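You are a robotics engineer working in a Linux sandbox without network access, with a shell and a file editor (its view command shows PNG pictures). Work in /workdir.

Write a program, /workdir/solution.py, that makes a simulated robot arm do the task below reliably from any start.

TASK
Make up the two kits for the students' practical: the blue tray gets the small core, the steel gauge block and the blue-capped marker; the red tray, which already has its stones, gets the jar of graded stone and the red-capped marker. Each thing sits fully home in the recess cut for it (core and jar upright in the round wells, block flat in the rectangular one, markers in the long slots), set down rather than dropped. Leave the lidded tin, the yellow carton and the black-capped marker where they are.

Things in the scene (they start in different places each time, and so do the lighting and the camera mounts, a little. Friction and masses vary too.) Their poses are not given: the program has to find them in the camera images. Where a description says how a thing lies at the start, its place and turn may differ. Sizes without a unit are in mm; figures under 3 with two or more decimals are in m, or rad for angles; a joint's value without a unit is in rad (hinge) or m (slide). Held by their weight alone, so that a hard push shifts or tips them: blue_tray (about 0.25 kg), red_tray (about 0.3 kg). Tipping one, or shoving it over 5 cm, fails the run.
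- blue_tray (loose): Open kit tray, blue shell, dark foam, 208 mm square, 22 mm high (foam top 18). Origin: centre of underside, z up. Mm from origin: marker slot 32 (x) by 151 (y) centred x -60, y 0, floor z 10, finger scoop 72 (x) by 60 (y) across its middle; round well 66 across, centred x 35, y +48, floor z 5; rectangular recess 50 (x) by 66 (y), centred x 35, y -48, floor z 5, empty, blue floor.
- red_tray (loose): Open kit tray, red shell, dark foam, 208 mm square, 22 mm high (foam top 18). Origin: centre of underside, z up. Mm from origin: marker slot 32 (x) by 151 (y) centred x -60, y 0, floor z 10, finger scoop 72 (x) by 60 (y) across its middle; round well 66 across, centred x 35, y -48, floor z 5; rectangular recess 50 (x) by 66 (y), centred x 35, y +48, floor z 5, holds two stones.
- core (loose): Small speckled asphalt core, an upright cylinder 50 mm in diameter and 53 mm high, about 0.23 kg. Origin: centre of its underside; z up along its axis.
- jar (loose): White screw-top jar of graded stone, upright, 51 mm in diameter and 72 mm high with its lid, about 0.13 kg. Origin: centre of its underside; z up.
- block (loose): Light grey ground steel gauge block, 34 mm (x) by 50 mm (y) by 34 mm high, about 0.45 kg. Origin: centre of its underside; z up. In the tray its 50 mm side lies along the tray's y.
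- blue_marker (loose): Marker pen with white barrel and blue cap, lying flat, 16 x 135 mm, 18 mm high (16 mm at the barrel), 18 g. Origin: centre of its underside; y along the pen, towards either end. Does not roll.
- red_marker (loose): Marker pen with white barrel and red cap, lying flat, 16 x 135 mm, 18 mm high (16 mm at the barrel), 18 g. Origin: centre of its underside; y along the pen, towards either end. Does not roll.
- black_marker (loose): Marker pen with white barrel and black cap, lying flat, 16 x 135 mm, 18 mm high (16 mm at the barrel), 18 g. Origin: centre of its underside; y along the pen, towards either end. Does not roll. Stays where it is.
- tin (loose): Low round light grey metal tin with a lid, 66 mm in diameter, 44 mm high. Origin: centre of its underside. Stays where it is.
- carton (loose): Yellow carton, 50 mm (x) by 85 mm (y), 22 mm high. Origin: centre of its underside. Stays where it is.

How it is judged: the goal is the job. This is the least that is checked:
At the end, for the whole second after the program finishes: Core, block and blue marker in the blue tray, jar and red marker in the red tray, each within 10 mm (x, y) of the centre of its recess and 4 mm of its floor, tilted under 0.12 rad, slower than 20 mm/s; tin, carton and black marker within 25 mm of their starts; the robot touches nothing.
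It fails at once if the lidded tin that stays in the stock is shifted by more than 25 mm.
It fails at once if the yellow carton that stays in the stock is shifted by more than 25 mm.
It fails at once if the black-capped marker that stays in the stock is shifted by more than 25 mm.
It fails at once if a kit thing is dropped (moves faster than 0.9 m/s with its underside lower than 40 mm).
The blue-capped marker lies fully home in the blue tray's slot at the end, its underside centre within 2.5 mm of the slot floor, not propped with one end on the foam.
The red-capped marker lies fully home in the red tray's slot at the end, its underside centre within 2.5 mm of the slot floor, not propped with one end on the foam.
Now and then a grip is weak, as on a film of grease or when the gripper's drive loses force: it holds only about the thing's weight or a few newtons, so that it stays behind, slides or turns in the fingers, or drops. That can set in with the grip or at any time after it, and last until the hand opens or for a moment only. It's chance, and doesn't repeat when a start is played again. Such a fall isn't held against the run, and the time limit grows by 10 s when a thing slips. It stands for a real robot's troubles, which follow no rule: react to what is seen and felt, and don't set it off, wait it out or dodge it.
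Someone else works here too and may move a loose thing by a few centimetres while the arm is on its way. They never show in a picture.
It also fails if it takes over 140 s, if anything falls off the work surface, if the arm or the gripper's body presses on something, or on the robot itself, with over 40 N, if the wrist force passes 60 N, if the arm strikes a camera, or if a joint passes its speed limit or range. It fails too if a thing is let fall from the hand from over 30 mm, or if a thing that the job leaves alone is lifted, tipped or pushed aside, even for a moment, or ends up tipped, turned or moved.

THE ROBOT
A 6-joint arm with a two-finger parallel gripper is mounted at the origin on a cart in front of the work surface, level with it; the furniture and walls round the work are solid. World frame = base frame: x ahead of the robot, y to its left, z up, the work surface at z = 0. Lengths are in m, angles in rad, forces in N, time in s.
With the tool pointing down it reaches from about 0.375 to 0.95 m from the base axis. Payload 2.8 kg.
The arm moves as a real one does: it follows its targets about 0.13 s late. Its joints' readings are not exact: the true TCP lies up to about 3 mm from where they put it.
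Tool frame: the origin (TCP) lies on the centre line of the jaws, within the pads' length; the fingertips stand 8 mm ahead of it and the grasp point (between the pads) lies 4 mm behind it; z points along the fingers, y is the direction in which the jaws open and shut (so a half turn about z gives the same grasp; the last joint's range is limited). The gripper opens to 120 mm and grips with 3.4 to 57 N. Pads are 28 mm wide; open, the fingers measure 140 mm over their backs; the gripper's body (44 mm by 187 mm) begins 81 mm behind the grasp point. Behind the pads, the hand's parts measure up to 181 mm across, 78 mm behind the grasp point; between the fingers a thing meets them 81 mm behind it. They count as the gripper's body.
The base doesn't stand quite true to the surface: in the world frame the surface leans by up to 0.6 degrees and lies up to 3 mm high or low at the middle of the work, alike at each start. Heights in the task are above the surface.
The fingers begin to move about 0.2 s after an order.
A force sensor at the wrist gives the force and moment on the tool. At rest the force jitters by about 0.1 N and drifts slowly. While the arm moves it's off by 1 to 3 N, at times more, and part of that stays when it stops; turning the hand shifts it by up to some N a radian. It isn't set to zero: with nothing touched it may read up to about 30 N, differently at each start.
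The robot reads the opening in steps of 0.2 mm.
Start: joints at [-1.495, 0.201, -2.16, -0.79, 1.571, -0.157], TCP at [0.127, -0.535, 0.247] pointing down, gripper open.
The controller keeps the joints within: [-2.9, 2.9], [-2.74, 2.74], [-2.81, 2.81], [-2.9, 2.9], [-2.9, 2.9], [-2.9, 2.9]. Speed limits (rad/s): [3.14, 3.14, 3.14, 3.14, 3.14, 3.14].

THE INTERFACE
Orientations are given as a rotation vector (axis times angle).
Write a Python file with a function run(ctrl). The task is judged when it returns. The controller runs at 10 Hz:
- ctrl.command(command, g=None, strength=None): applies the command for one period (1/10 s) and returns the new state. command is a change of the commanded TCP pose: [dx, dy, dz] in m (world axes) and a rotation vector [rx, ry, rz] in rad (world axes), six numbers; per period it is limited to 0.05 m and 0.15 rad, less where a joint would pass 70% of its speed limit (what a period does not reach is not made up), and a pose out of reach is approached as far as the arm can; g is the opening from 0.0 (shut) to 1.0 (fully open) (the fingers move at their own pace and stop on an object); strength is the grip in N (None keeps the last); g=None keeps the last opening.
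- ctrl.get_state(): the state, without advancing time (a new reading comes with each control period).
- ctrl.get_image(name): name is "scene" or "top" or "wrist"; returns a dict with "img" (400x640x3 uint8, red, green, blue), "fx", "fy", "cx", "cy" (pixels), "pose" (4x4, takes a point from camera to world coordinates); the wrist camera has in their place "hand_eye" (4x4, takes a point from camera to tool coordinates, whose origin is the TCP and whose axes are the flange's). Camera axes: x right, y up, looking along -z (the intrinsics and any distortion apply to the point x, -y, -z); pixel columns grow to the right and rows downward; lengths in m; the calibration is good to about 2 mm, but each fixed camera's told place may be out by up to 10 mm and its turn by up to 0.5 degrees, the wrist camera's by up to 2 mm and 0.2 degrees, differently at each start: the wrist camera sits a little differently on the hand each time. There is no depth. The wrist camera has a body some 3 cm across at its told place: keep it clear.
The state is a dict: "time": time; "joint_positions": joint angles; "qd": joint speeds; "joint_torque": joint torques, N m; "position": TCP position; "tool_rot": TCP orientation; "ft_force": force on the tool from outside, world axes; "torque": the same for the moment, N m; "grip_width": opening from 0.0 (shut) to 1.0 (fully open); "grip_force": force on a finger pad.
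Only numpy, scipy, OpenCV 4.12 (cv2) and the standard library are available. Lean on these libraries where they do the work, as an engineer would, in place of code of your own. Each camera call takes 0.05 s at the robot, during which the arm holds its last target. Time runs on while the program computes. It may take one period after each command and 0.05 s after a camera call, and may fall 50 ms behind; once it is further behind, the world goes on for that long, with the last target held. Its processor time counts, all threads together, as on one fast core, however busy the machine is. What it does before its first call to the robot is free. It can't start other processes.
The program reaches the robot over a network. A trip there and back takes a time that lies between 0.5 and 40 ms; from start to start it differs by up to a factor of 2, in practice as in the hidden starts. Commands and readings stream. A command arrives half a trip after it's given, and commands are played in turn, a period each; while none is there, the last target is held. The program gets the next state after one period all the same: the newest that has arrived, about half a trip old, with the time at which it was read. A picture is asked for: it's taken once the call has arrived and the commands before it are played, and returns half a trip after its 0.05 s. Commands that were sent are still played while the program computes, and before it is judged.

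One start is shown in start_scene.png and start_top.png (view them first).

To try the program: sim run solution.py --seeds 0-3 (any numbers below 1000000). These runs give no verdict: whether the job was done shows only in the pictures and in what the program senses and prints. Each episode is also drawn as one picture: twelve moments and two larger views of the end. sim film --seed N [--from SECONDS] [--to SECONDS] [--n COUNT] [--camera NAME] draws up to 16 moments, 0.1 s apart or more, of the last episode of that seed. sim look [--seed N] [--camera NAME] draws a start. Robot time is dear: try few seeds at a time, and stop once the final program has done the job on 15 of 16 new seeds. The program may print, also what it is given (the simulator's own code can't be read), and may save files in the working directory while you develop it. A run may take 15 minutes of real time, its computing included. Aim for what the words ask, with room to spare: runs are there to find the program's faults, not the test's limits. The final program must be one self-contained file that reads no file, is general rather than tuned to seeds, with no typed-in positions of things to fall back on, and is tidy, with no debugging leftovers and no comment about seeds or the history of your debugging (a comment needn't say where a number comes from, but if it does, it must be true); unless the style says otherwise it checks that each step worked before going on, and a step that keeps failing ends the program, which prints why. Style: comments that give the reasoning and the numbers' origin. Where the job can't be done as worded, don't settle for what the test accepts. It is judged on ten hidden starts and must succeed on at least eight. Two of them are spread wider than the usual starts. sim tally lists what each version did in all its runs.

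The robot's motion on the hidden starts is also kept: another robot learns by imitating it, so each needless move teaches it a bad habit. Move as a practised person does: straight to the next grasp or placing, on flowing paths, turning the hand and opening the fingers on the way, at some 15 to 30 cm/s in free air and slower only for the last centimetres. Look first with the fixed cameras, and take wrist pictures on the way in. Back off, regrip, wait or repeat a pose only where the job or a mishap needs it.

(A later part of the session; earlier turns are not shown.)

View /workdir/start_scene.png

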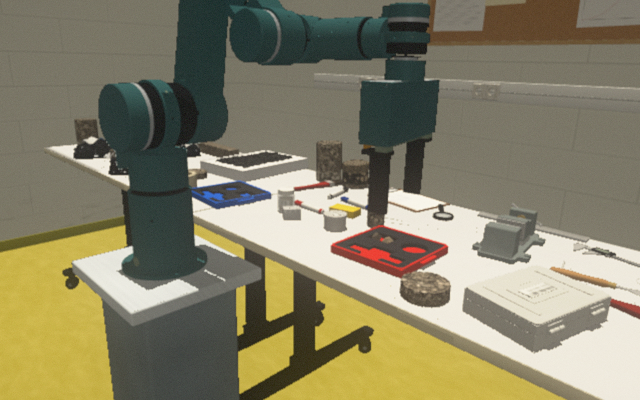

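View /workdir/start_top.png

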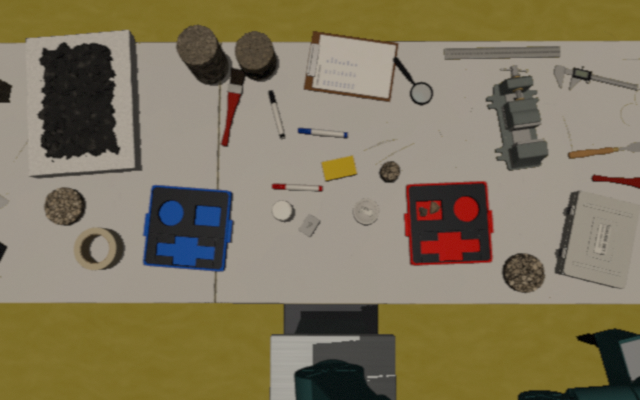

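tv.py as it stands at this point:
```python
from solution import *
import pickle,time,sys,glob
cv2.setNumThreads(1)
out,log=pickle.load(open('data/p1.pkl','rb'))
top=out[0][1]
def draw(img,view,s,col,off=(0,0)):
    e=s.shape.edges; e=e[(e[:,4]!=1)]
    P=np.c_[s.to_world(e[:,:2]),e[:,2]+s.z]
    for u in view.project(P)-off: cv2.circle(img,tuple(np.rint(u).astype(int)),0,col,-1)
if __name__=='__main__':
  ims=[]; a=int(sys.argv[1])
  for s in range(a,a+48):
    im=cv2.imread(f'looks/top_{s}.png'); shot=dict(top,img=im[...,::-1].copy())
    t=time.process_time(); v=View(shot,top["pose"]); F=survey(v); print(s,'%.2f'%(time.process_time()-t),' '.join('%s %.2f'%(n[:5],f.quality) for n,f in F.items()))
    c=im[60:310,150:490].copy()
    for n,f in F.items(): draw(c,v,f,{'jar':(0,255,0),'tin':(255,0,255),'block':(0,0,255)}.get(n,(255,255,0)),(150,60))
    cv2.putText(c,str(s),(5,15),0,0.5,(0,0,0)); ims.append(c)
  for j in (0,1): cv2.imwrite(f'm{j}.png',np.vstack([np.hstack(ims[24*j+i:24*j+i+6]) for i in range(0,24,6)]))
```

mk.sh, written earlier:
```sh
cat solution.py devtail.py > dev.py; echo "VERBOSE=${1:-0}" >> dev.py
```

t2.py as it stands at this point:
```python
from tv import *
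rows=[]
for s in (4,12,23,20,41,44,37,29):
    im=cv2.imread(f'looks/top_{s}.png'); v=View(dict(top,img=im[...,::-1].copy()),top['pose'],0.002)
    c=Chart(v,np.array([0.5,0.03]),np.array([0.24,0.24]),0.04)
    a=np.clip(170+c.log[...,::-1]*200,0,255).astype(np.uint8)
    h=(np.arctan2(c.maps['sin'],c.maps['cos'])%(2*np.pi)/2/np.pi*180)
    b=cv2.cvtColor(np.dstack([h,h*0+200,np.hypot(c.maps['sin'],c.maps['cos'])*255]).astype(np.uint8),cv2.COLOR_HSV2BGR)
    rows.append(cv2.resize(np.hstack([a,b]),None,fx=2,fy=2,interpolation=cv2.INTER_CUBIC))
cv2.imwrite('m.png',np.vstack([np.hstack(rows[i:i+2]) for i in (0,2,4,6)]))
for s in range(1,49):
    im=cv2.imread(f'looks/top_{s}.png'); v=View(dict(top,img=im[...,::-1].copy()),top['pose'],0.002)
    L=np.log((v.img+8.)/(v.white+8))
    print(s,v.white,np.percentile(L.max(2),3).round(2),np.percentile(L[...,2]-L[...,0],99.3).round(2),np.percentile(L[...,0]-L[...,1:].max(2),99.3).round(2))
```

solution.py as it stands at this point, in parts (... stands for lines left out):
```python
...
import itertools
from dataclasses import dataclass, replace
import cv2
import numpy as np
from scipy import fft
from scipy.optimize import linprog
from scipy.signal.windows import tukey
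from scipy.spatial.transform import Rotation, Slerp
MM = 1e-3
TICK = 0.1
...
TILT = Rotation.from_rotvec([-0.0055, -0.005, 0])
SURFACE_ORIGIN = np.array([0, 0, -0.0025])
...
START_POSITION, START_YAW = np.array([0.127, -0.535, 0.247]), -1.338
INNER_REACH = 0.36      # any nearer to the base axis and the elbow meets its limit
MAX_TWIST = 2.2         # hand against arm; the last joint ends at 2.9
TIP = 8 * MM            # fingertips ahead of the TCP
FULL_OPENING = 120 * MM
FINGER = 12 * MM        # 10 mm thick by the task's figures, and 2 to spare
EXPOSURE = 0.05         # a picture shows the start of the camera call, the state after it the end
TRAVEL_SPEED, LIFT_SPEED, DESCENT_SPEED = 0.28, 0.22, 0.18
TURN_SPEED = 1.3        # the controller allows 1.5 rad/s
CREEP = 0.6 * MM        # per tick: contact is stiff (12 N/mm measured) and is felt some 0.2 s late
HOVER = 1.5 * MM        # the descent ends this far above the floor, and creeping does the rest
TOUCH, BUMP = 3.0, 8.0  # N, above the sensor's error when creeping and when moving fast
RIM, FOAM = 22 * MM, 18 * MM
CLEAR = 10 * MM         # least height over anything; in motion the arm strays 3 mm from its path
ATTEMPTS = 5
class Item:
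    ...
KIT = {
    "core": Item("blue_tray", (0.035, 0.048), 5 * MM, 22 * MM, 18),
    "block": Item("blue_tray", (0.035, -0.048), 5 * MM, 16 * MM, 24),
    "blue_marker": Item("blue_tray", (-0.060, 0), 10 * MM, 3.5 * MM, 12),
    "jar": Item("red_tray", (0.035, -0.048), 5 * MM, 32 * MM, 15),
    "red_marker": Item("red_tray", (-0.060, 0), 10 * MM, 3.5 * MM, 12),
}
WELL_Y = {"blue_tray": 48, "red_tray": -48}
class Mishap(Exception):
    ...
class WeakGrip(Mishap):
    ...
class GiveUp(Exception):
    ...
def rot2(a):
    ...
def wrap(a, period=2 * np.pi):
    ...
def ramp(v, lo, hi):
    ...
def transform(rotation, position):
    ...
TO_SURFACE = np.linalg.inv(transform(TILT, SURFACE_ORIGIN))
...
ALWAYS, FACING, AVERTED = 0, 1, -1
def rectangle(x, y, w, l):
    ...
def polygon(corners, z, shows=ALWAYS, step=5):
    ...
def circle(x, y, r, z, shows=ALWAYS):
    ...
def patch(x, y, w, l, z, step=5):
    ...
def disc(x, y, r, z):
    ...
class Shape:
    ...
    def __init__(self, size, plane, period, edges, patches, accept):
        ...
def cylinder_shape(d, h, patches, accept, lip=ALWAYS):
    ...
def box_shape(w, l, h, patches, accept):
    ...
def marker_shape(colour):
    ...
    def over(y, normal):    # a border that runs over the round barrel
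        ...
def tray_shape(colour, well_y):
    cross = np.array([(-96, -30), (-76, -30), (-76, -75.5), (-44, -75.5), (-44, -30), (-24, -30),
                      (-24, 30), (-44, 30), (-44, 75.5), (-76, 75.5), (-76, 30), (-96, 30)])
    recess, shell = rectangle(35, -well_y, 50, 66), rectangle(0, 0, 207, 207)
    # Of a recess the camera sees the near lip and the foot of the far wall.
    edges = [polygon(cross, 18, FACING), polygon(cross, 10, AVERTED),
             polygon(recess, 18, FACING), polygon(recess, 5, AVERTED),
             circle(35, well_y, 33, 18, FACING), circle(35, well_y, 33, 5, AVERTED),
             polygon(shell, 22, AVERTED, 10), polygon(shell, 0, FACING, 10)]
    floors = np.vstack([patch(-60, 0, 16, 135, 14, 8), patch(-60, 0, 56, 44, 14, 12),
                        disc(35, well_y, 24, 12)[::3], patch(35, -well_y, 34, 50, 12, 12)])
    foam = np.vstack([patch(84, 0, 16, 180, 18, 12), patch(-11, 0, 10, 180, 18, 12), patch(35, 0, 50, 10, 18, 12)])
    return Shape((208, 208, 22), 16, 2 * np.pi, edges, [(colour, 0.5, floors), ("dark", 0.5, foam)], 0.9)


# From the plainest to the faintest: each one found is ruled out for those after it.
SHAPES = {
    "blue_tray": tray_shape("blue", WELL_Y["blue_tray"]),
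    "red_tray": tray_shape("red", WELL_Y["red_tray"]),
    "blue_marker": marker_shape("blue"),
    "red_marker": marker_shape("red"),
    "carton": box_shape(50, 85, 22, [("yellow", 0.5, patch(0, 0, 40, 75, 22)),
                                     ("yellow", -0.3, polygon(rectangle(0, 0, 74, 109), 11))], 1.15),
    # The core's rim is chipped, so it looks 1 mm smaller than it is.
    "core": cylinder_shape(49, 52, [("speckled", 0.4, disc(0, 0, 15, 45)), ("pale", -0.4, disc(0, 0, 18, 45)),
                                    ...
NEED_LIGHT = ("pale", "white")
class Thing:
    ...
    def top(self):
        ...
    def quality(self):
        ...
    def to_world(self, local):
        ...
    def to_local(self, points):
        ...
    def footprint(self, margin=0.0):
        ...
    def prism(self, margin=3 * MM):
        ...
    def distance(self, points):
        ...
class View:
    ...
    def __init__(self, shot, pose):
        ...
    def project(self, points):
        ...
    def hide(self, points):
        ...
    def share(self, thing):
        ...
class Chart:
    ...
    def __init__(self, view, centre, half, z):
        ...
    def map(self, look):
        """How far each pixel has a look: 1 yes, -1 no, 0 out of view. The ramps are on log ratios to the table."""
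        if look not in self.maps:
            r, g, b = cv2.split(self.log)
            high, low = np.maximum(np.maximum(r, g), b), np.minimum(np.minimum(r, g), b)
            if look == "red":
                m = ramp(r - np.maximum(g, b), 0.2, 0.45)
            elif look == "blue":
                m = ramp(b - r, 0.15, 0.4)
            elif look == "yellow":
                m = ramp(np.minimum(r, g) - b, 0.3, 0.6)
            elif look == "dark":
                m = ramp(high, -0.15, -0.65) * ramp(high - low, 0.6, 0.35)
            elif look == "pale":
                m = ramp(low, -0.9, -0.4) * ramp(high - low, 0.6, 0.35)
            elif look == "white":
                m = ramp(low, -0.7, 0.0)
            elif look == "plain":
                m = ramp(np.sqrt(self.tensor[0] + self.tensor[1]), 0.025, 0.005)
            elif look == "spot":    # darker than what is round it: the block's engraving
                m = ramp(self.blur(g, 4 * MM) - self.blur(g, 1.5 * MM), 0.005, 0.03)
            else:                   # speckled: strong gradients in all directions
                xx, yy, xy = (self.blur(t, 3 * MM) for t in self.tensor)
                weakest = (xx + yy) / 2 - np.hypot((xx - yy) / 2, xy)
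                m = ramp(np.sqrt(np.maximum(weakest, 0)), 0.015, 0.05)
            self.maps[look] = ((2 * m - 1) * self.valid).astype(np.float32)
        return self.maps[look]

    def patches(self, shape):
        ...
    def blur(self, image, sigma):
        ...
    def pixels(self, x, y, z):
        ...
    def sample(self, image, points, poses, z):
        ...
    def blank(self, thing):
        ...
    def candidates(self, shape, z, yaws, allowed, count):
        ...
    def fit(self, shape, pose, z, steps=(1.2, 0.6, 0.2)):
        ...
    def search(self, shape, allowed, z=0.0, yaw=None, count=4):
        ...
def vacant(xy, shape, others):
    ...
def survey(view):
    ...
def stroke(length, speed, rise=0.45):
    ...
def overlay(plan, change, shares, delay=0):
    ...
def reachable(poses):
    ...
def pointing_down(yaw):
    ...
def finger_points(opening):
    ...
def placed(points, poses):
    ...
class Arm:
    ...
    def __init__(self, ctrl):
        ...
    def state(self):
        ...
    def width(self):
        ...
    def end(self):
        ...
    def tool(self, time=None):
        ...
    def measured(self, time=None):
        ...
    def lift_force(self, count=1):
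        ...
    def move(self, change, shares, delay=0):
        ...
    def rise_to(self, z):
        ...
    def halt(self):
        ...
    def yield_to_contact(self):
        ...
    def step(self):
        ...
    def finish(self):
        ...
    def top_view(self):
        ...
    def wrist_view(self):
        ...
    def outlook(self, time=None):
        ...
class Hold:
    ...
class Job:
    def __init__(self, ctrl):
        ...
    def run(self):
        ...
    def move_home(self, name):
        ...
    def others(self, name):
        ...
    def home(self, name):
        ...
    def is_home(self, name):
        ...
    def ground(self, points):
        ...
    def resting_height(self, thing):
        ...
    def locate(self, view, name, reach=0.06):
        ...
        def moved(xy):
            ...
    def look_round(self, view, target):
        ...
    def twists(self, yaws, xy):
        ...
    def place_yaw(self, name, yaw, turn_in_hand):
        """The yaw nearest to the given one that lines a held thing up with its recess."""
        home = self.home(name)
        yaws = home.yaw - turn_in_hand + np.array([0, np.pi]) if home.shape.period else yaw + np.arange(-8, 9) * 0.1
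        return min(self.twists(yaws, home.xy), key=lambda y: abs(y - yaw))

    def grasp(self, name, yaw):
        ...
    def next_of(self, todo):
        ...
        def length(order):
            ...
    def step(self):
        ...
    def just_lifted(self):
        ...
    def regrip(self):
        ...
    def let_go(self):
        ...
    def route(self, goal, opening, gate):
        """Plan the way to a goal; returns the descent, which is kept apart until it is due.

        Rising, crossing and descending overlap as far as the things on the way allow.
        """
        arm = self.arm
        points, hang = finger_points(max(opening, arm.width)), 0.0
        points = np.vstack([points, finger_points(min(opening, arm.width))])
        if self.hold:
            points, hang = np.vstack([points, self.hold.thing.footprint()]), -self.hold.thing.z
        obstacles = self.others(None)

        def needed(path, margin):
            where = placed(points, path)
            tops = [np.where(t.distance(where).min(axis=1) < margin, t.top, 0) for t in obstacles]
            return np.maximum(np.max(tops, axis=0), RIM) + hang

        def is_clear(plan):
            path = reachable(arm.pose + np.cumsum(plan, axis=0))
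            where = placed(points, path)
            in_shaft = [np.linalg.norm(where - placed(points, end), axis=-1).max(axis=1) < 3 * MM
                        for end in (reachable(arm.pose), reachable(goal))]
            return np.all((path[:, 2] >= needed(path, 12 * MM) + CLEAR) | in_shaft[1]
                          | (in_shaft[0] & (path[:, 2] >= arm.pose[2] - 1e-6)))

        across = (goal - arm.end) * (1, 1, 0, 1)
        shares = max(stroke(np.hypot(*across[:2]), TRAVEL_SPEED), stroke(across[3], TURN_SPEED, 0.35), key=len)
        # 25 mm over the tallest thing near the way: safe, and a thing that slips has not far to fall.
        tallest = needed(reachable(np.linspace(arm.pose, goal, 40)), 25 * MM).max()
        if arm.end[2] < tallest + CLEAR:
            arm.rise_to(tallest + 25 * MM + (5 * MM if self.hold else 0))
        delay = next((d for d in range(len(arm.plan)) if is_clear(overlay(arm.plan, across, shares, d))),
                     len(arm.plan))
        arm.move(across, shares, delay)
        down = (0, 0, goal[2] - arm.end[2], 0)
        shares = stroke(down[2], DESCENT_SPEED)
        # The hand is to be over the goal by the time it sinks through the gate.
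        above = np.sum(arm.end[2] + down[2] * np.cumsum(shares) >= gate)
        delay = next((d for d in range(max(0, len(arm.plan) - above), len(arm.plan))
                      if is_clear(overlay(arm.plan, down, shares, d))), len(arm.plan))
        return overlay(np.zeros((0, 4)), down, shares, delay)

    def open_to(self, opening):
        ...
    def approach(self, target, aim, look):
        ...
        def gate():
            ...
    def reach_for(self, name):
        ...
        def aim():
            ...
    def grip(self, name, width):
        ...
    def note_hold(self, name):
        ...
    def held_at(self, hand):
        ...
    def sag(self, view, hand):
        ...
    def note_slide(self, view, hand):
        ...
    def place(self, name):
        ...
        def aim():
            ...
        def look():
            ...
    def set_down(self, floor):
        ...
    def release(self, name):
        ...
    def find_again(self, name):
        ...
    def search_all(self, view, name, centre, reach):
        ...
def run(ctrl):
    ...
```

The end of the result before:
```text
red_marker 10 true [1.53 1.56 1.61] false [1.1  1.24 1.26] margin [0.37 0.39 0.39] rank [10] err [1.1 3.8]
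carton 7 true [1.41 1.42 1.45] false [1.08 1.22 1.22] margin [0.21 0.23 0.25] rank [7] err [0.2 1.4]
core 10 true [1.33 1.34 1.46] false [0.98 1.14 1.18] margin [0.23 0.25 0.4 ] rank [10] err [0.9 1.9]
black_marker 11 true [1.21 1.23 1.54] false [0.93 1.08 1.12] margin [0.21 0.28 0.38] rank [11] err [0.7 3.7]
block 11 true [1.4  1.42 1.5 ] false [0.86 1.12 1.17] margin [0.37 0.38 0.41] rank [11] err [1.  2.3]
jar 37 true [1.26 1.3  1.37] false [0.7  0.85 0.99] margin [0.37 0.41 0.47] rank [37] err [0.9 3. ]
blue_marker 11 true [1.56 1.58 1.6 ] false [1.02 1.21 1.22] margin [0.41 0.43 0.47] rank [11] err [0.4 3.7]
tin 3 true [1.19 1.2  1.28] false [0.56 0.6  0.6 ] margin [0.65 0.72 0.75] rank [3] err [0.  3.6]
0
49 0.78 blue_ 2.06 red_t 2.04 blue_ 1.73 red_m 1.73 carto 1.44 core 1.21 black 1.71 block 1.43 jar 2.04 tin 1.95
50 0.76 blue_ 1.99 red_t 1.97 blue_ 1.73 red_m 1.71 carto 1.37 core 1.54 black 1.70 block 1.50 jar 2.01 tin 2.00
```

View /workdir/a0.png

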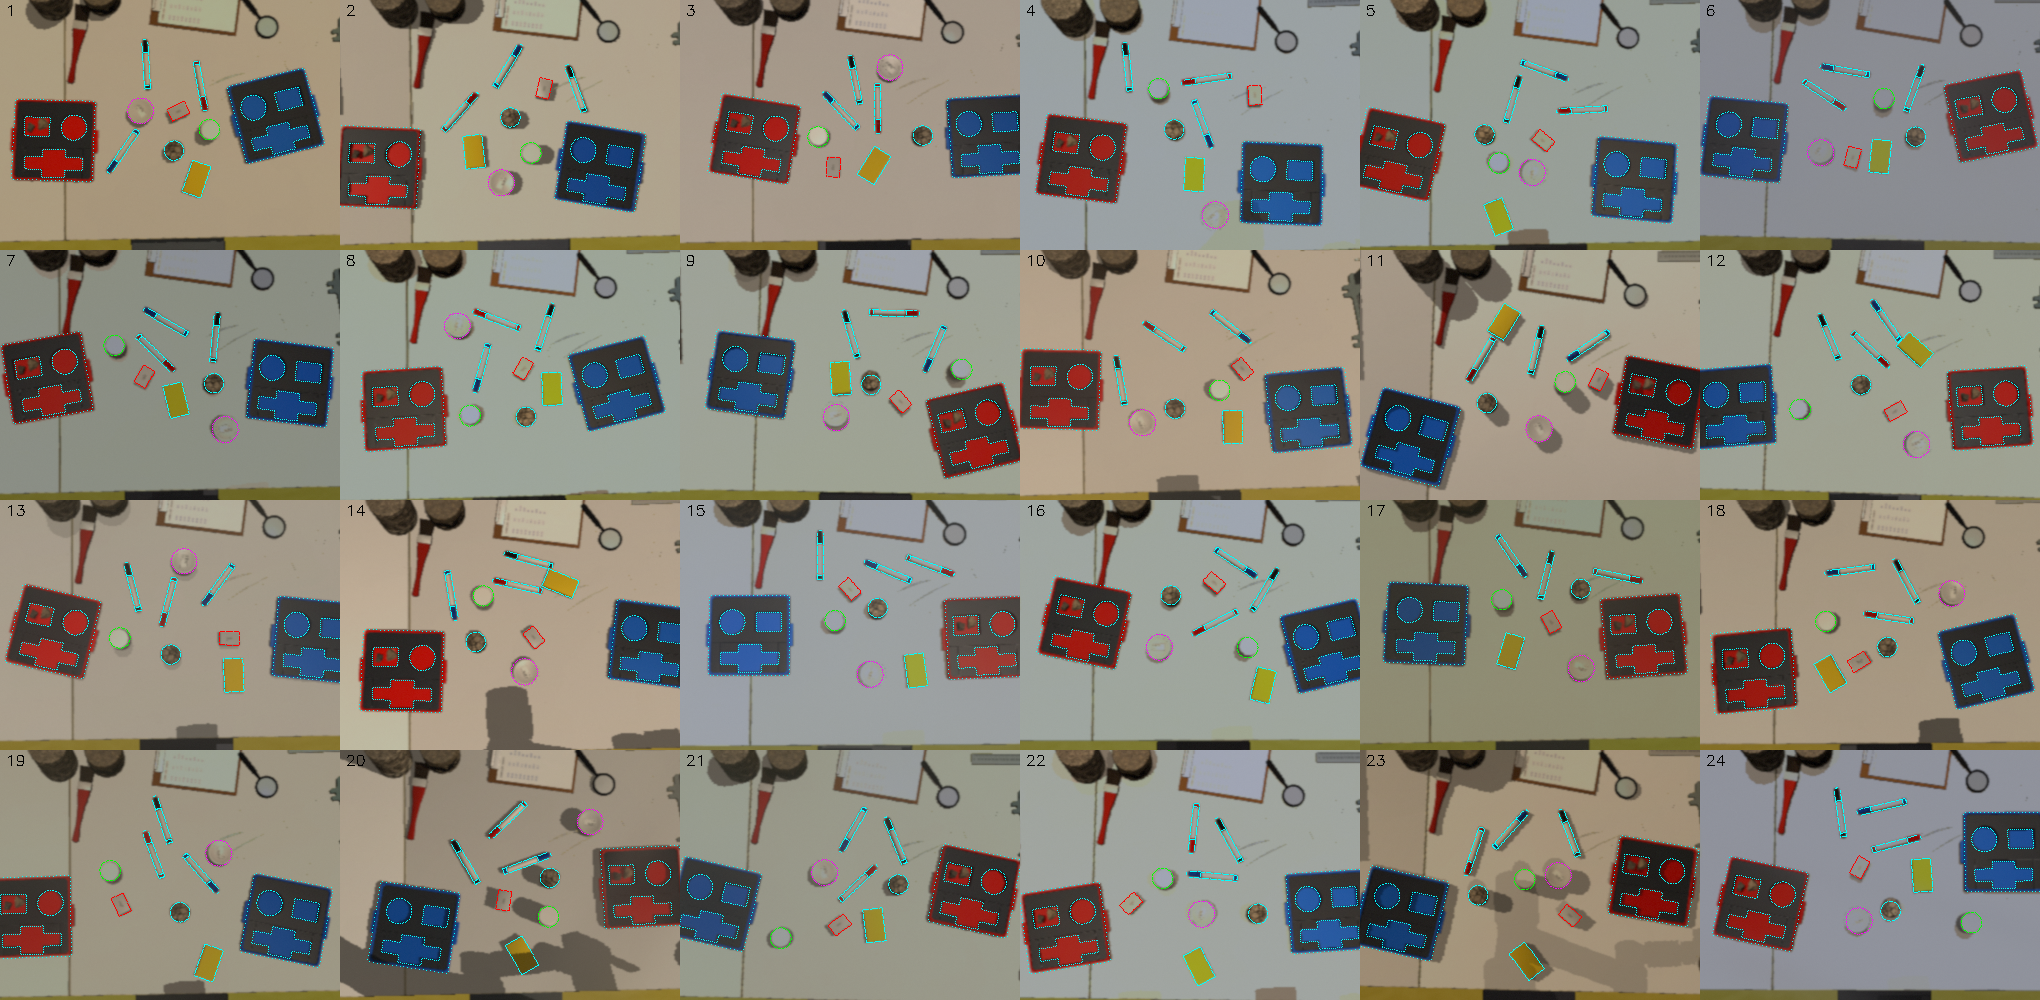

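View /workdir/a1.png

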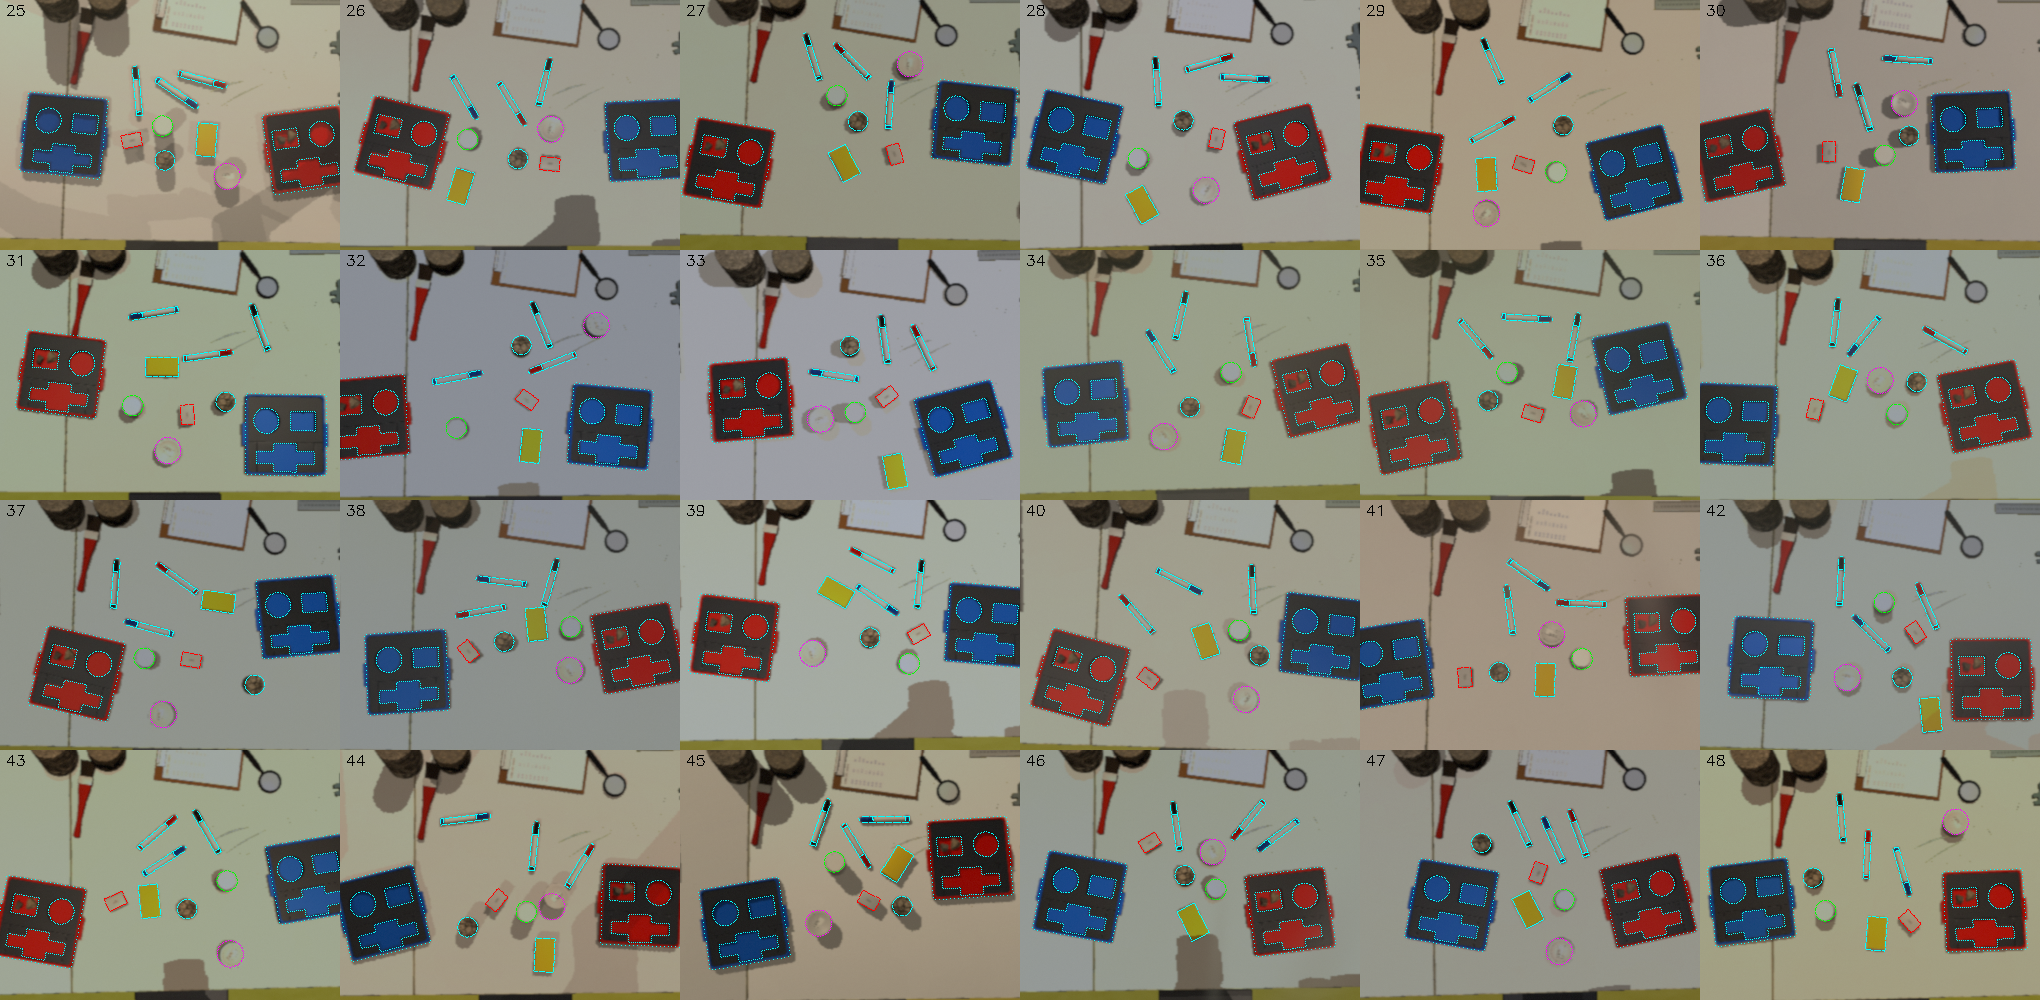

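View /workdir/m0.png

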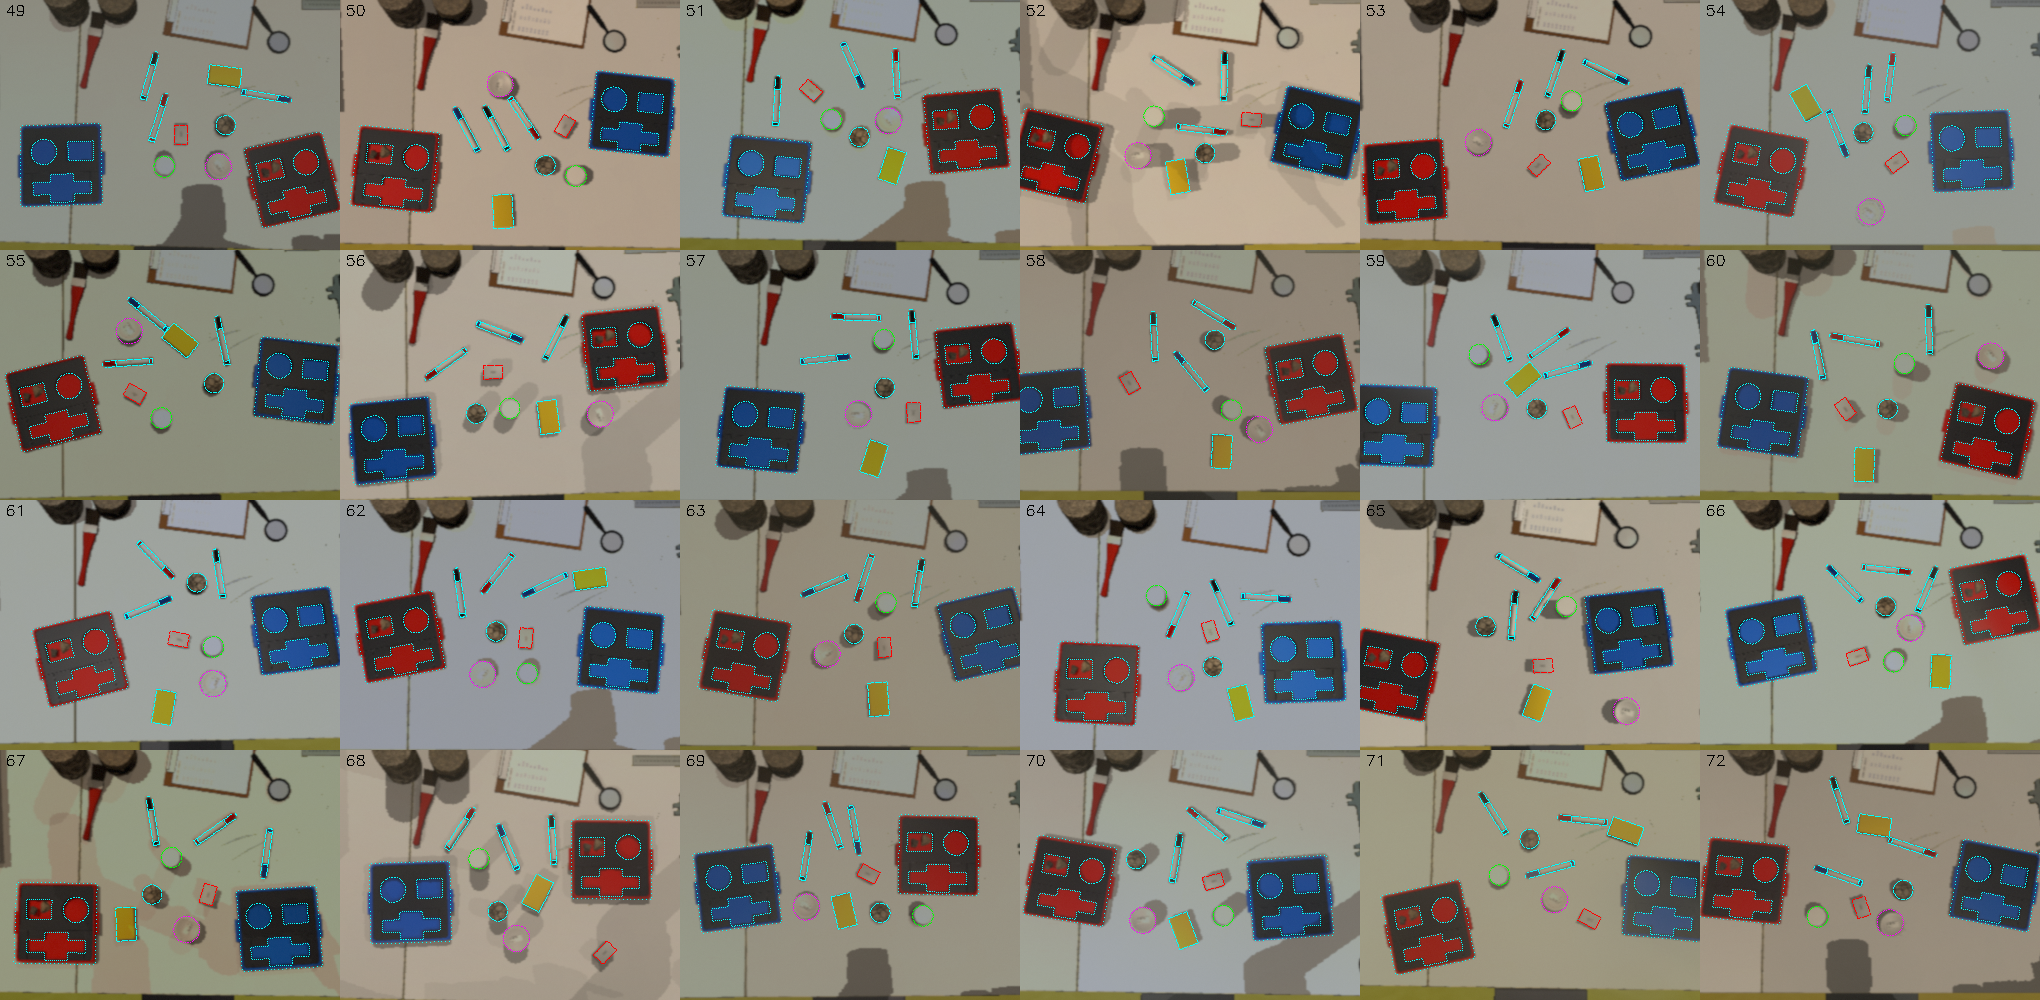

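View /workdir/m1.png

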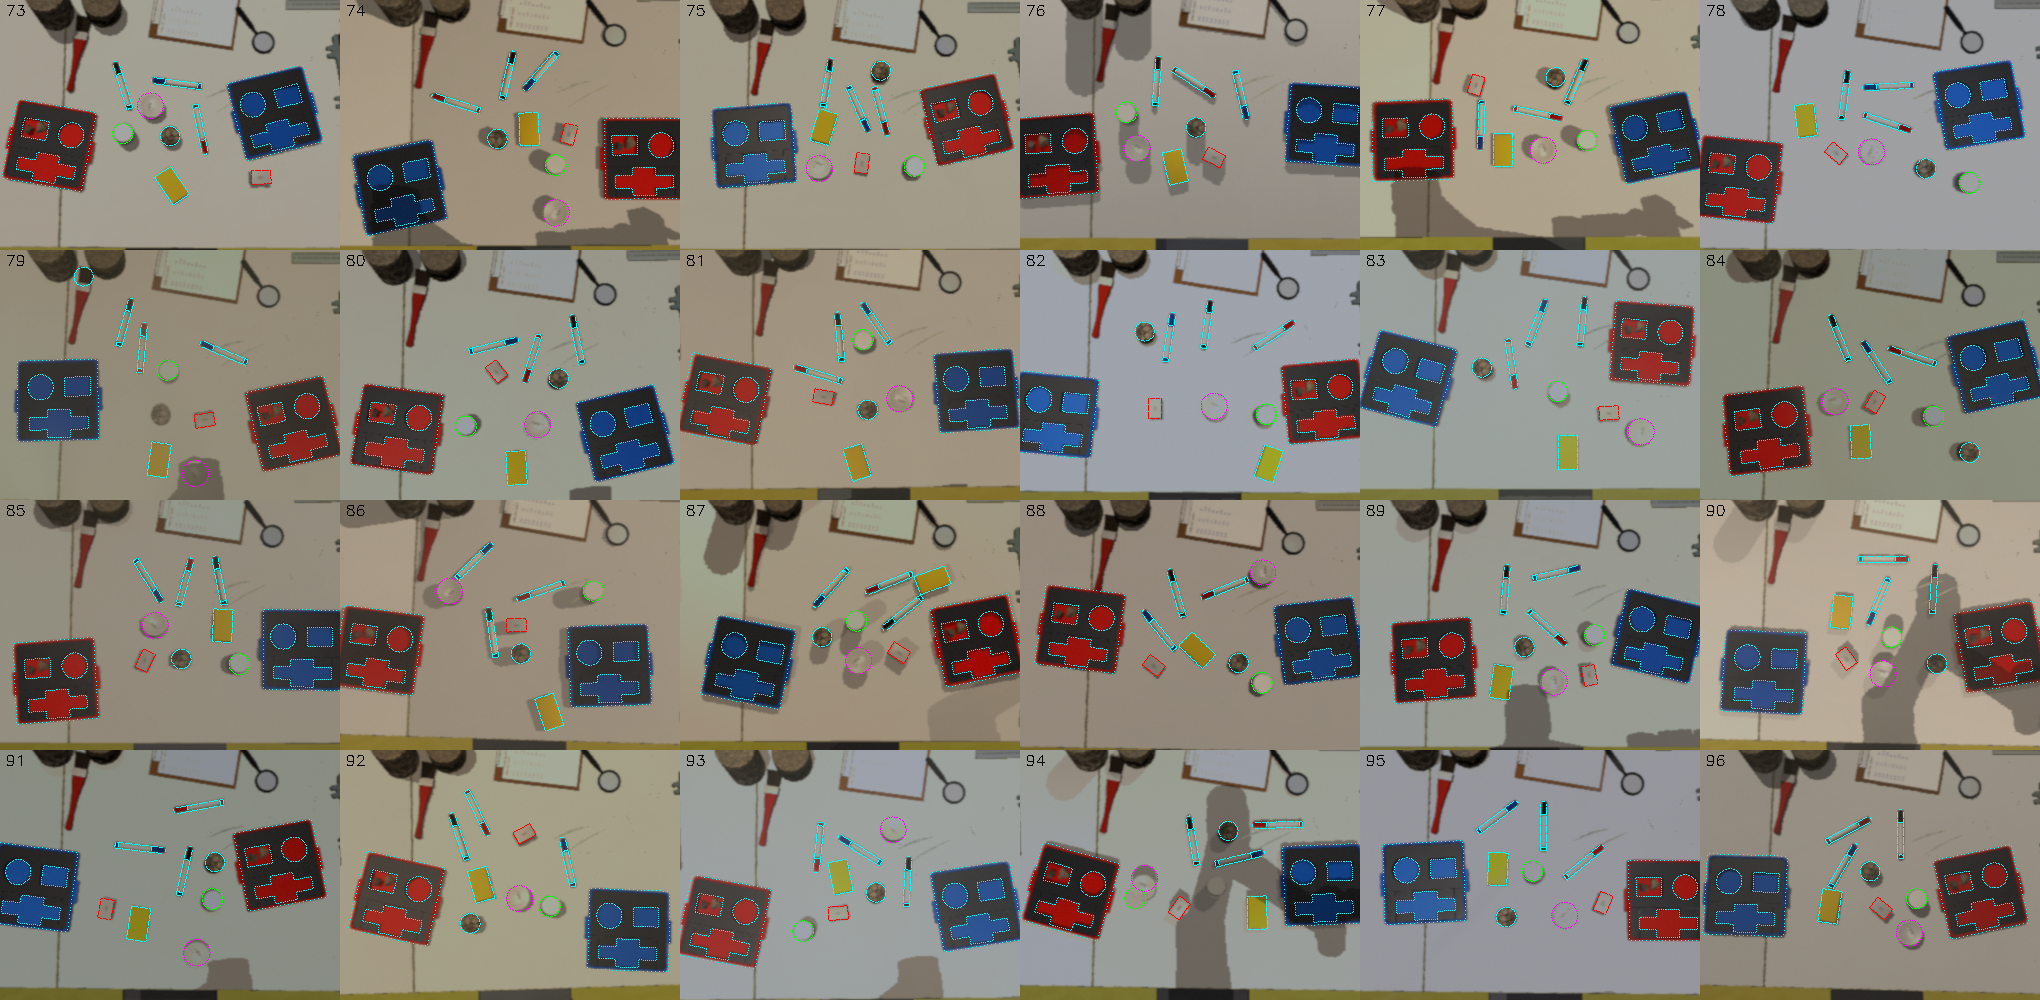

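```bash
cd /workdir; cat > tg.py <<'E'
from tv import *
import os
G=pickle.load(open('gt.pkl','rb')) if os.path.exists('gt.pkl') else None
R={}
for s in range(1,97):
    im=cv2.imread(f'looks/top_{s}.png'); F=survey(View(dict(top,img=im[...,::-1].copy()),top['pose']))
    R[s]={n:(t.xy,t.yaw) for n,t in F.items()}
    if G:
        for n,t in F.items():
            d=np.linalg.norm(t.xy-G[s][n][0])
            if d>0.006: print(s,n,G[s][n][0].round(3),t.xy.round(3))
if not G: pickle.dump(R,open('gt.pkl','wb'))
pickle.dump(R,open('last.pkl','wb'))
E
python3 tg.py; python3 - <<'E'
s=open('solution.py').read()
def rep(a,b):
    global s
    assert a in s,a
    s=s.replace(a,b)
rep('''            elif look == "white":
                m = ramp(low, -0.7, 0.0)
''','''            elif look == "white":   # no darker than the table round it, be that in light or shade
                level = np.clip(150 + 100 * g, 0, 255).astype(np.uint8)
                m = ramp(g - (cv2.medianBlur(level, int(50 * MM / self.res) * 2 + 1) - 150.0) / 100, -0.4, 0.05)
''')
rep('("pale", -0.4, disc(0, 0, 18, 45))','("white", -0.4, disc(0, 0, 18, 45))')
rep("0.015, 0.05)","0.01, 0.035)")
open('solution.py','w').write(s)
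E
python3 tg.py; python3 bench.py | grep core; cat > tc.py <<'E'
from solution import *
import pickle
R=pickle.load(open('last.pkl','rb'))
class A: pass
rows=[]
for s,F in R.items():
    j=Job.__new__(Job); j.hold=None; j.things={n:Thing(SHAPES[n],xy,yaw) for n,(xy,yaw) in F.items()}; j.arm=A(); j.arm.end=np.r_[START_POSITION,START_YAW]
    todo=list(KIT)
    while todo:
        n=j.next_of(todo); pose,w,o,c=j.grasp(n,j.arm.end[3]); rows.append((round(c*1e3,1),round((o-w)*500,1),round(pose[2]*1e3,1),s,n,round(np.linalg.norm(pose[:2]),3),round(np.linalg.norm(j.home(n).xy),3)))
        y=j.place_yaw(n,pose[3],j.things[n].yaw-pose[3]); j.things[n]=j.home(n); j.arm.end=np.r_[j.things[n].xy,0,y]; todo.remove(n)
for r in sorted(rows)[:14]: print(*r)
print(min(r[5] for r in rows),min(r[6] for r in rows),max(r[5] for r in rows))
E
python3 tc.py
```

```text
9 core [ 0.488 -0.013] [ 0.499 -0.013]
24 core [ 0.421 -0.01 ] [ 0.429 -0.011]
61 jar [ 0.455 -0.067] [ 0.459 -0.063]
79 core [0.77  0.256] [0.413 0.065]
91 jar [ 0.45  -0.064] [ 0.443 -0.066]
94 jar [0.456 0.177] [ 0.481 -0.028]
94 tin [0.508 0.156] [0.483 0.158]
core 10 true [1.31 1.34 1.46] false [0.96 1.13 1.16] margin [0.21 0.25 0.4 ] rank [10] err [0.9 1.7]
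Traceback (most recent call last):
  File "/workdir/tc.py", line 10, in <module>
    n=j.next_of(todo); pose,w,o,c=j.grasp(n,j.arm.end[3]); rows.append((round(c*1e3,1),round((o-w)*500,1),round(pose[2]*1e3,1),s,n,round(np.linalg.norm(pose[:2]),3),round(np.linalg.norm(j.home(n).xy),3)))
  File "/workdir/solution.py", line 754, in next_of
    roomy = [n for n in todo if self.grasp(n, self.arm.end[3])[3] > 8 * MM] or todo
                                ~~~~~~~~~~^^^^^^^^^^^^^^^^^^^^
  File "/workdir/solution.py", line 746, in grasp
    turning = abs(y - yaw) + abs(self.place_yaw(name, y, thing.yaw - y) - y)
                                 ~~~~~~~~~~~~~~^^^^^^^^^^^^^^^^^^^^^^^^
  File "/workdir/solution.py", line 722, in place_yaw
    return min(self.twists(yaws, home.xy), key=lambda y: abs(y - yaw))
ValueError: min() iterable argument is empty
```

```bash
cd /workdir; python3 - <<'E'
s=open('solution.py').read()
a='''        yaws = home.yaw - turn_in_hand + np.array([0, np.pi]) if home.shape.period else yaw + np.arange(-8, 9) * 0.1
'''
assert a in s
s=s.replace(a,'''        yaws = home.yaw - turn_in_hand + np.array([0, np.pi]) if home.shape.period else yaw + np.arange(63) * 0.1
''')
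open('solution.py','w').write(s)
E
python3 tc.py; wc -l solution.py; sh mk.sh 0; sim run dev.py --seeds 7-10
```

```text
5.0 7.0 3.5 19 blue_marker 0.522 0.416
7.0 9.0 3.5 55 blue_marker 0.685 0.52
7.3 10.0 3.5 32 red_marker 0.552 0.54
7.7 10.0 16.0 8 block 0.531 0.602
8.2 11.0 3.5 3 red_marker 0.561 0.52
8.9 10.0 3.5 81 red_marker 0.535 0.551
9.1 11.0 3.5 84 blue_marker 0.55 0.56
9.3 11.0 3.5 77 blue_marker 0.546 0.516
9.4 11.0 3.5 93 blue_marker 0.583 0.474
9.5 11.0 16.0 86 block 0.515 0.515
10.0 11.0 16.0 43 block 0.485 0.657
10.1 11.0 3.5 69 blue_marker 0.637 0.537
10.2 11.0 3.5 25 blue_marker 0.601 0.541
10.3 11.0 3.5 3 blue_marker 0.559 0.532
0.37 0.357 0.707
1064 solution.py
seed 7: ran (32.56 s, 0.42 s of it while the program computed)
  peaks (forces smoothed over 0.04 s; joint_speed as a share of its limit): {'wrist_N': 8.28, 'joint_speed': 0.49}
  printed:
      6.6 s  core is home
     12.7 s  blue_marker is home
     19.3 s  red_marker is home
     24.2 s  jar is home
     30.3 s  block is home
    log 219822600
      6.62 RELEASE core dz 0.1 off [ 1.7 -0.1] turn 0.000 q 1.30 seen 0.93
     12.70 RELEASE blue_marker dz 0.1 off [ 1.  -0.5] turn 0.003 q 1.38 seen 0.95
     19.29 RELEASE red_marker dz 0.1 off [1.6 0.2] turn 0.001 q 1.36 seen 0.95
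     24.22 RELEASE jar dz 0.0 off [0.6 0.4] turn 0.000 q 1.38 seen 0.89
     30.32 RELEASE block dz 0.1 off [1.1 1.1] turn 0.007 q 1.60 seen 0.98
seed 8: ran (34.88 s, 0.67 s of it while the program computed)
  peaks (forces smoothed over 0.04 s; joint_speed as a share of its limit): {'wrist_N': 12.88, 'joint_speed': 0.35}; upsets: ['core was moved 16 mm at 2.9 s']
  printed:
      7.5 s  core is home
     14.1 s  block is home
     17.7 s  red_marker: the grip was weak
     21.7 s  red_marker is home
     26.3 s  jar is home
     32.6 s  blue_marker is home
    log 219834517
      3.32   locate core True [445.7   7.9] yaw 0.000 z 0.0 q 1.51 seen 0.87 d 22.7
      7.47 RELEASE core dz 0.1 off [ 2.  -1.5] turn 0.000 q 1.32 seen 0.93
     14.09 RELEASE block dz 0.1 off [ 1.  -1.4] turn -0.007 q 1.59 seen 0.93
     16.27   locate tin True [682.4 160. ] yaw 0.000 z 0.0 q 1.24 seen 0.85 d 7.0
     21.74 RELEASE red_marker dz 0.1 off [2.7 2. ] turn -0.003 q 1.22 seen 0.93
     25.38 SLIDE jar 4.5 grip 15.0
     26.32 RELEASE jar dz 1.7 off [ 1.  -0.4] turn 0.000 q 1.42 seen 0.91
     32.65 RELEASE blue_marker dz 0.1 off [ 0.6 -1.4] turn 0.003 q 1.42 seen 0.95
seed 9: ran (34.46 s, 0.85 s of it while the program computed)
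  peaks (forces smoothed over 0.04 s; joint_speed as a share of its limit): {'wrist_N': 10.99, 'joint_speed': 0.29}; upsets: ['core was moved 22 mm at 3.0 s']
  printed:
      7.6 s  block is home
     14.0 s  red_marker is home
     19.2 s  jar is home
     25.7 s  blue_marker is home
     32.3 s  core is home
    log 219829473
      2.68   locate block True [468.1 -77.6] yaw 2.302 z 0.0 q 1.63 seen 0.81 d 10.9
      2.68   locate red_tray True [ 397.9 -270.1] yaw 0.234 z 0.0 q 2.01 seen 0.83 d 8.8
      2.68   locate carton True [533.2  80.6] yaw 1.656 z 0.0 q 1.47 seen 0.95 d 8.3
      2.68   locate core True [523.1   0.9] yaw 0.000 z 0.0 q 1.42 seen 1.00 d 8.7
      3.36   locate core False  d 0.0
      7.59 RELEASE block dz 0.0 off [ 1.2 -0.8] turn -0.013 q 1.24 seen 0.88
     13.97 RELEASE red_marker dz 0.2 off [-0.2 -2.1] turn 0.003 q 1.17 seen 0.90
     19.16 RELEASE jar dz 0.0 off [ 0.4 -1.7] turn 0.000 q 1.44 seen 0.87
     25.67 RELEASE blue_marker dz 0.0 off [1.7 0.6] turn 0.002 q 1.37 seen 0.95
     27.64   locate core True [503.1 -10.1] yaw 0.000 z 0.0 q 1.65 seen 0.82 d 22.8
     27.64   locate tin True [434.6  91.5] yaw 0.000 z 0.0 q 1.26 seen 1.00 d 9.4
     31.34 SLIDE core 4.5 grip 18.0
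     32.33 RELEASE core dz 0.8 off [ 1.1 -0.1] turn 0.000 q 1.31 seen 0.92
seed 10: ran (34.83 s, 0.77 s of it while the program computed)
  peaks (forces smoothed over 0.04 s; joint_speed as a share of its limit): {'wrist_N': 9.98, 'joint_speed': 0.49}
  printed:
      8.2 s  jar is home
     14.9 s  red_marker is home
     20.9 s  core is home
     26.8 s  block is home
     32.6 s  blue_marker is home
    log 219803642
      3.39   locate jar True [494.7 -54.6] yaw 0.000 z 0.0 q 1.28 seen 1.00 d 6.4
      8.18 RELEASE jar dz -0.1 off [ 3.5 -1.3] turn 0.000 q 1.52 seen 0.80
      9.95   locate red_marker True [640.7  86.5] yaw -0.639 z 0.0 q 1.61 seen 1.00 d 6.5
      9.95   locate black_marker True [525.4 209.3] yaw -1.429 z 0.0 q 1.24 seen 0.89 d 7.6
     14.93 RELEASE red_marker dz 0.1 off [3.6 2.2] turn 0.001 q 1.20 seen 0.93
     16.41   locate core True [443.6  56.4] yaw 0.000 z 0.0 q 1.42 seen 1.00 d 8.0
     16.41   locate tin True [411.4 144.5] yaw 0.000 z 0.0 q 1.25 seen 0.91 d 11.5
     20.89 RELEASE core dz 0.1 off [ 0.2 -1.7] turn 0.000 q 1.31 seen 0.95
     26.77 RELEASE block dz 0.1 off [ 0.2 -1.9] turn -0.001 q 1.60 seen 1.00
     32.59 RELEASE blue_marker dz 0.1 off [-0.6 -2.2] turn 0.003 q 1.34 seen 0.94
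seed 7 drawn, picture: /workdir/pics/film_15_7.png
seed 8 drawn, picture: /workdir/pics/film_15_8.png
seed 9 drawn, picture: /workdir/pics/film_15_9.png
seed 10 drawn, picture: /workdir/pics/film_15_10.png
4 run
```

```bash
cd /workdir; sed -i 's/40)), 25 \* MM).max()/40)), 50 * MM).max()/; s/# 25 mm over the tallest thing near the way: safe, and a thing that slips has not far to fall./# Just over the tallest thing near the way (or moved into it), so that a thing that slips has not far to fall./' solution.py
cat > fault.py <<'E'
_rng=np.random.default_rng(int(_tm.time()*1000)%100000)
_done=set(); _pl=Job.place
def _pl2(s,n):
    if n in _done: return _pl(s,n)
    _done.add(n); arm=s.arm; hm=s.home(n)
    for _ in range(200):
        r=_rng.choice([0.013,0.03,0.07,0.12]); a=_rng.uniform(0,6.28); xy=hm.xy+r*np.array([np.cos(a),np.sin(a)])
        yaw=s.place_yaw(n,arm.pose[3],s.hold.thing.yaw)+_rng.uniform(-0.5,0.5)*(r>0.02)
        t=s.held_at(np.r_[xy,0,yaw])
        if np.linalg.norm(xy)>0.39 and all(o.distance(t.footprint()).min()>0.025 for o in s.others(n) if not o.shape.is_tray): break
    z=max(s.ground(t.footprint(0.003)).max()+0.005,0.02)
    g=np.r_[xy,z-s.hold.thing.z,yaw]; d=s.route(g,s.hold.width,g[2]+0.02); arm.move((0,0,1,0),d[:,2]); arm.finish()
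    _say('DROP',n,(xy*1e3).round(),'r',r,'z %.0f'%(z*1e3))
    arm.opening=s.hold.width+0.012
    for i in range(4): arm.step()
    arm.rise_to(arm.pose[2]+0.08); arm.finish(); arm.opening=0
    while True: s.step()
Job.place=_pl2
E
sh mk.sh 0; cat dev.py fault.py > devf.py; sim run devf.py --seeds 11-12
```

```text
seed 11: ran (51.78 s, 1.07 s of it while the program computed)
  peaks (forces smoothed over 0.04 s; joint_speed as a share of its limit): {'wrist_N': 9.76, 'joint_speed': 0.32}
  printed:
      8.5 s  block: it slipped out of the fingers
      8.9 s  block is home
     14.8 s  core: it slipped out of the fingers
     15.2 s  core is home
     22.9 s  red_marker: it slipped out of the fingers
     26.9 s  red_marker is home
     33.6 s  jar: it slipped out of the fingers
     37.3 s  jar is home
     45.1 s  blue_marker: it slipped out of the fingers
     49.5 s  blue_marker is home
    log 219953053
      2.49   locate block True [ 552.1 -131. ] yaw 1.116 z 0.0 q 1.38 seen 1.00 d 14.8
      2.49   locate red_tray True [ 497.  -288.2] yaw -0.191 z 0.0 q 1.91 seen 0.85 d 14.7
      2.49   locate blue_marker True [ 643.9 -107.3] yaw 0.601 z 0.0 q 1.35 seen 0.89 d 13.3
      2.49   locate jar True [538.  -43.9] yaw 0.000 z 0.0 q 1.32 seen 1.00 d 12.5
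      6.80 DROP block [412. 289.] r 0.013 z 23
      8.88 FOUND block [416.5 290. ] yaw 2.845 z 5.0 q 1.60 seen 1.00
     13.11 DROP core [455. 415.] r 0.03 z 27
     15.19 FOUND core [450.9 390.9] yaw 0.000 z 5.0 q 1.25 seen 0.84
     21.24 DROP red_marker [ 424. -345.] r 0.07 z 27
     23.32 FOUND red_marker [ 426.5 -340.8] yaw -0.378 z 17.6 q 1.34 seen 1.00
     26.93 RELEASE red_marker dz -0.5 off [ 1.3 -1.3] turn 0.003 q 1.42 seen 0.95
     31.89 DROP jar [ 583. -378.] r 0.07 z 23
     33.98 FOUND jar [ 568.5 -375.9] yaw 0.000 z 20.4 q 1.18 seen 0.88
     37.26 RELEASE jar dz 0.9 off [3.2 0.9] turn 0.000 q 1.48 seen 0.86
     43.42 DROP blue_marker [305. 477.] r 0.12 z 27
     45.50 FOUND blue_marker [284.5 473.7] yaw 3.079 z -0.0 q 1.41 seen 0.74
     49.55 RELEASE blue_marker dz -0.1 off [1.3 1.1] turn 0.001 q 1.37 seen 0.95
seed 12: ran (56.78 s, 1.66 s of it while the program computed)
  peaks (forces smoothed over 0.04 s; joint_speed as a share of its limit): {'wrist_N': 8.36, 'joint_speed': 0.3}
  printed:
      8.3 s  block: it slipped out of the fingers
     12.0 s  block is home
     19.2 s  jar: it slipped out of the fingers
     23.5 s  jar is home
     31.4 s  red_marker: it slipped out of the fingers
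     35.2 s  red_marker is home
     43.2 s  blue_marker: it slipped out of the fingers
     47.2 s  blue_marker is home
     54.5 s  core: it slipped out of the fingers
     54.9 s  core is home
    log 219944126
      2.79   locate carton True [617.4 -87.8] yaw 2.419 z 0.0 q 1.46 seen 1.00 d 8.4
      2.79   locate tin True [364.4 -97.4] yaw 0.000 z 0.0 q 1.37 seen 1.00 d 11.5
      6.61 DROP block [467. 336.] r 0.03 z 23
      8.69 FOUND block [500.3 345.8] yaw 0.108 z 5.0 q 1.48 seen 0.86
     12.04 RELEASE block dz 0.0 off [0.5 1.3] turn 0.008 q 1.15 seen 0.96
     17.49 DROP jar [ 618. -292.] r 0.12 z 20
     19.57 FOUND jar [ 615.8 -291.7] yaw 0.000 z -0.0 q 1.26 seen 0.91
     23.48 RELEASE jar dz 0.1 off [ 0.4 -1.8] turn 0.000 q 1.58 seen 0.84
     29.65 DROP red_marker [ 413. -281.] r 0.013 z 23
     31.73 FOUND red_marker [ 411.6 -282.9] yaw 0.089 z 14.0 q 1.32 seen 1.00
     35.18 RELEASE red_marker dz -0.4 off [0.2 0.3] turn 0.006 q 1.37 seen 0.95
     41.50 DROP blue_marker [409. 452.] r 0.07 z 23
     43.58 FOUND blue_marker [409.3 452.2] yaw 0.053 z 19.7 q 1.47 seen 1.00
     47.23 RELEASE blue_marker dz -0.6 off [1.3 0.7] turn -0.000 q 1.25 seen 0.87
     52.79 DROP core [461. 467.] r 0.03 z 27
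     54.88 FOUND core [472.2 446.7] yaw 0.000 z 12.0 q 1.26 seen 0.79
seed 11 drawn, picture: /workdir/pics/film_17_11.png
seed 12 drawn, picture: /workdir/pics/film_17_12.png
2 run
```

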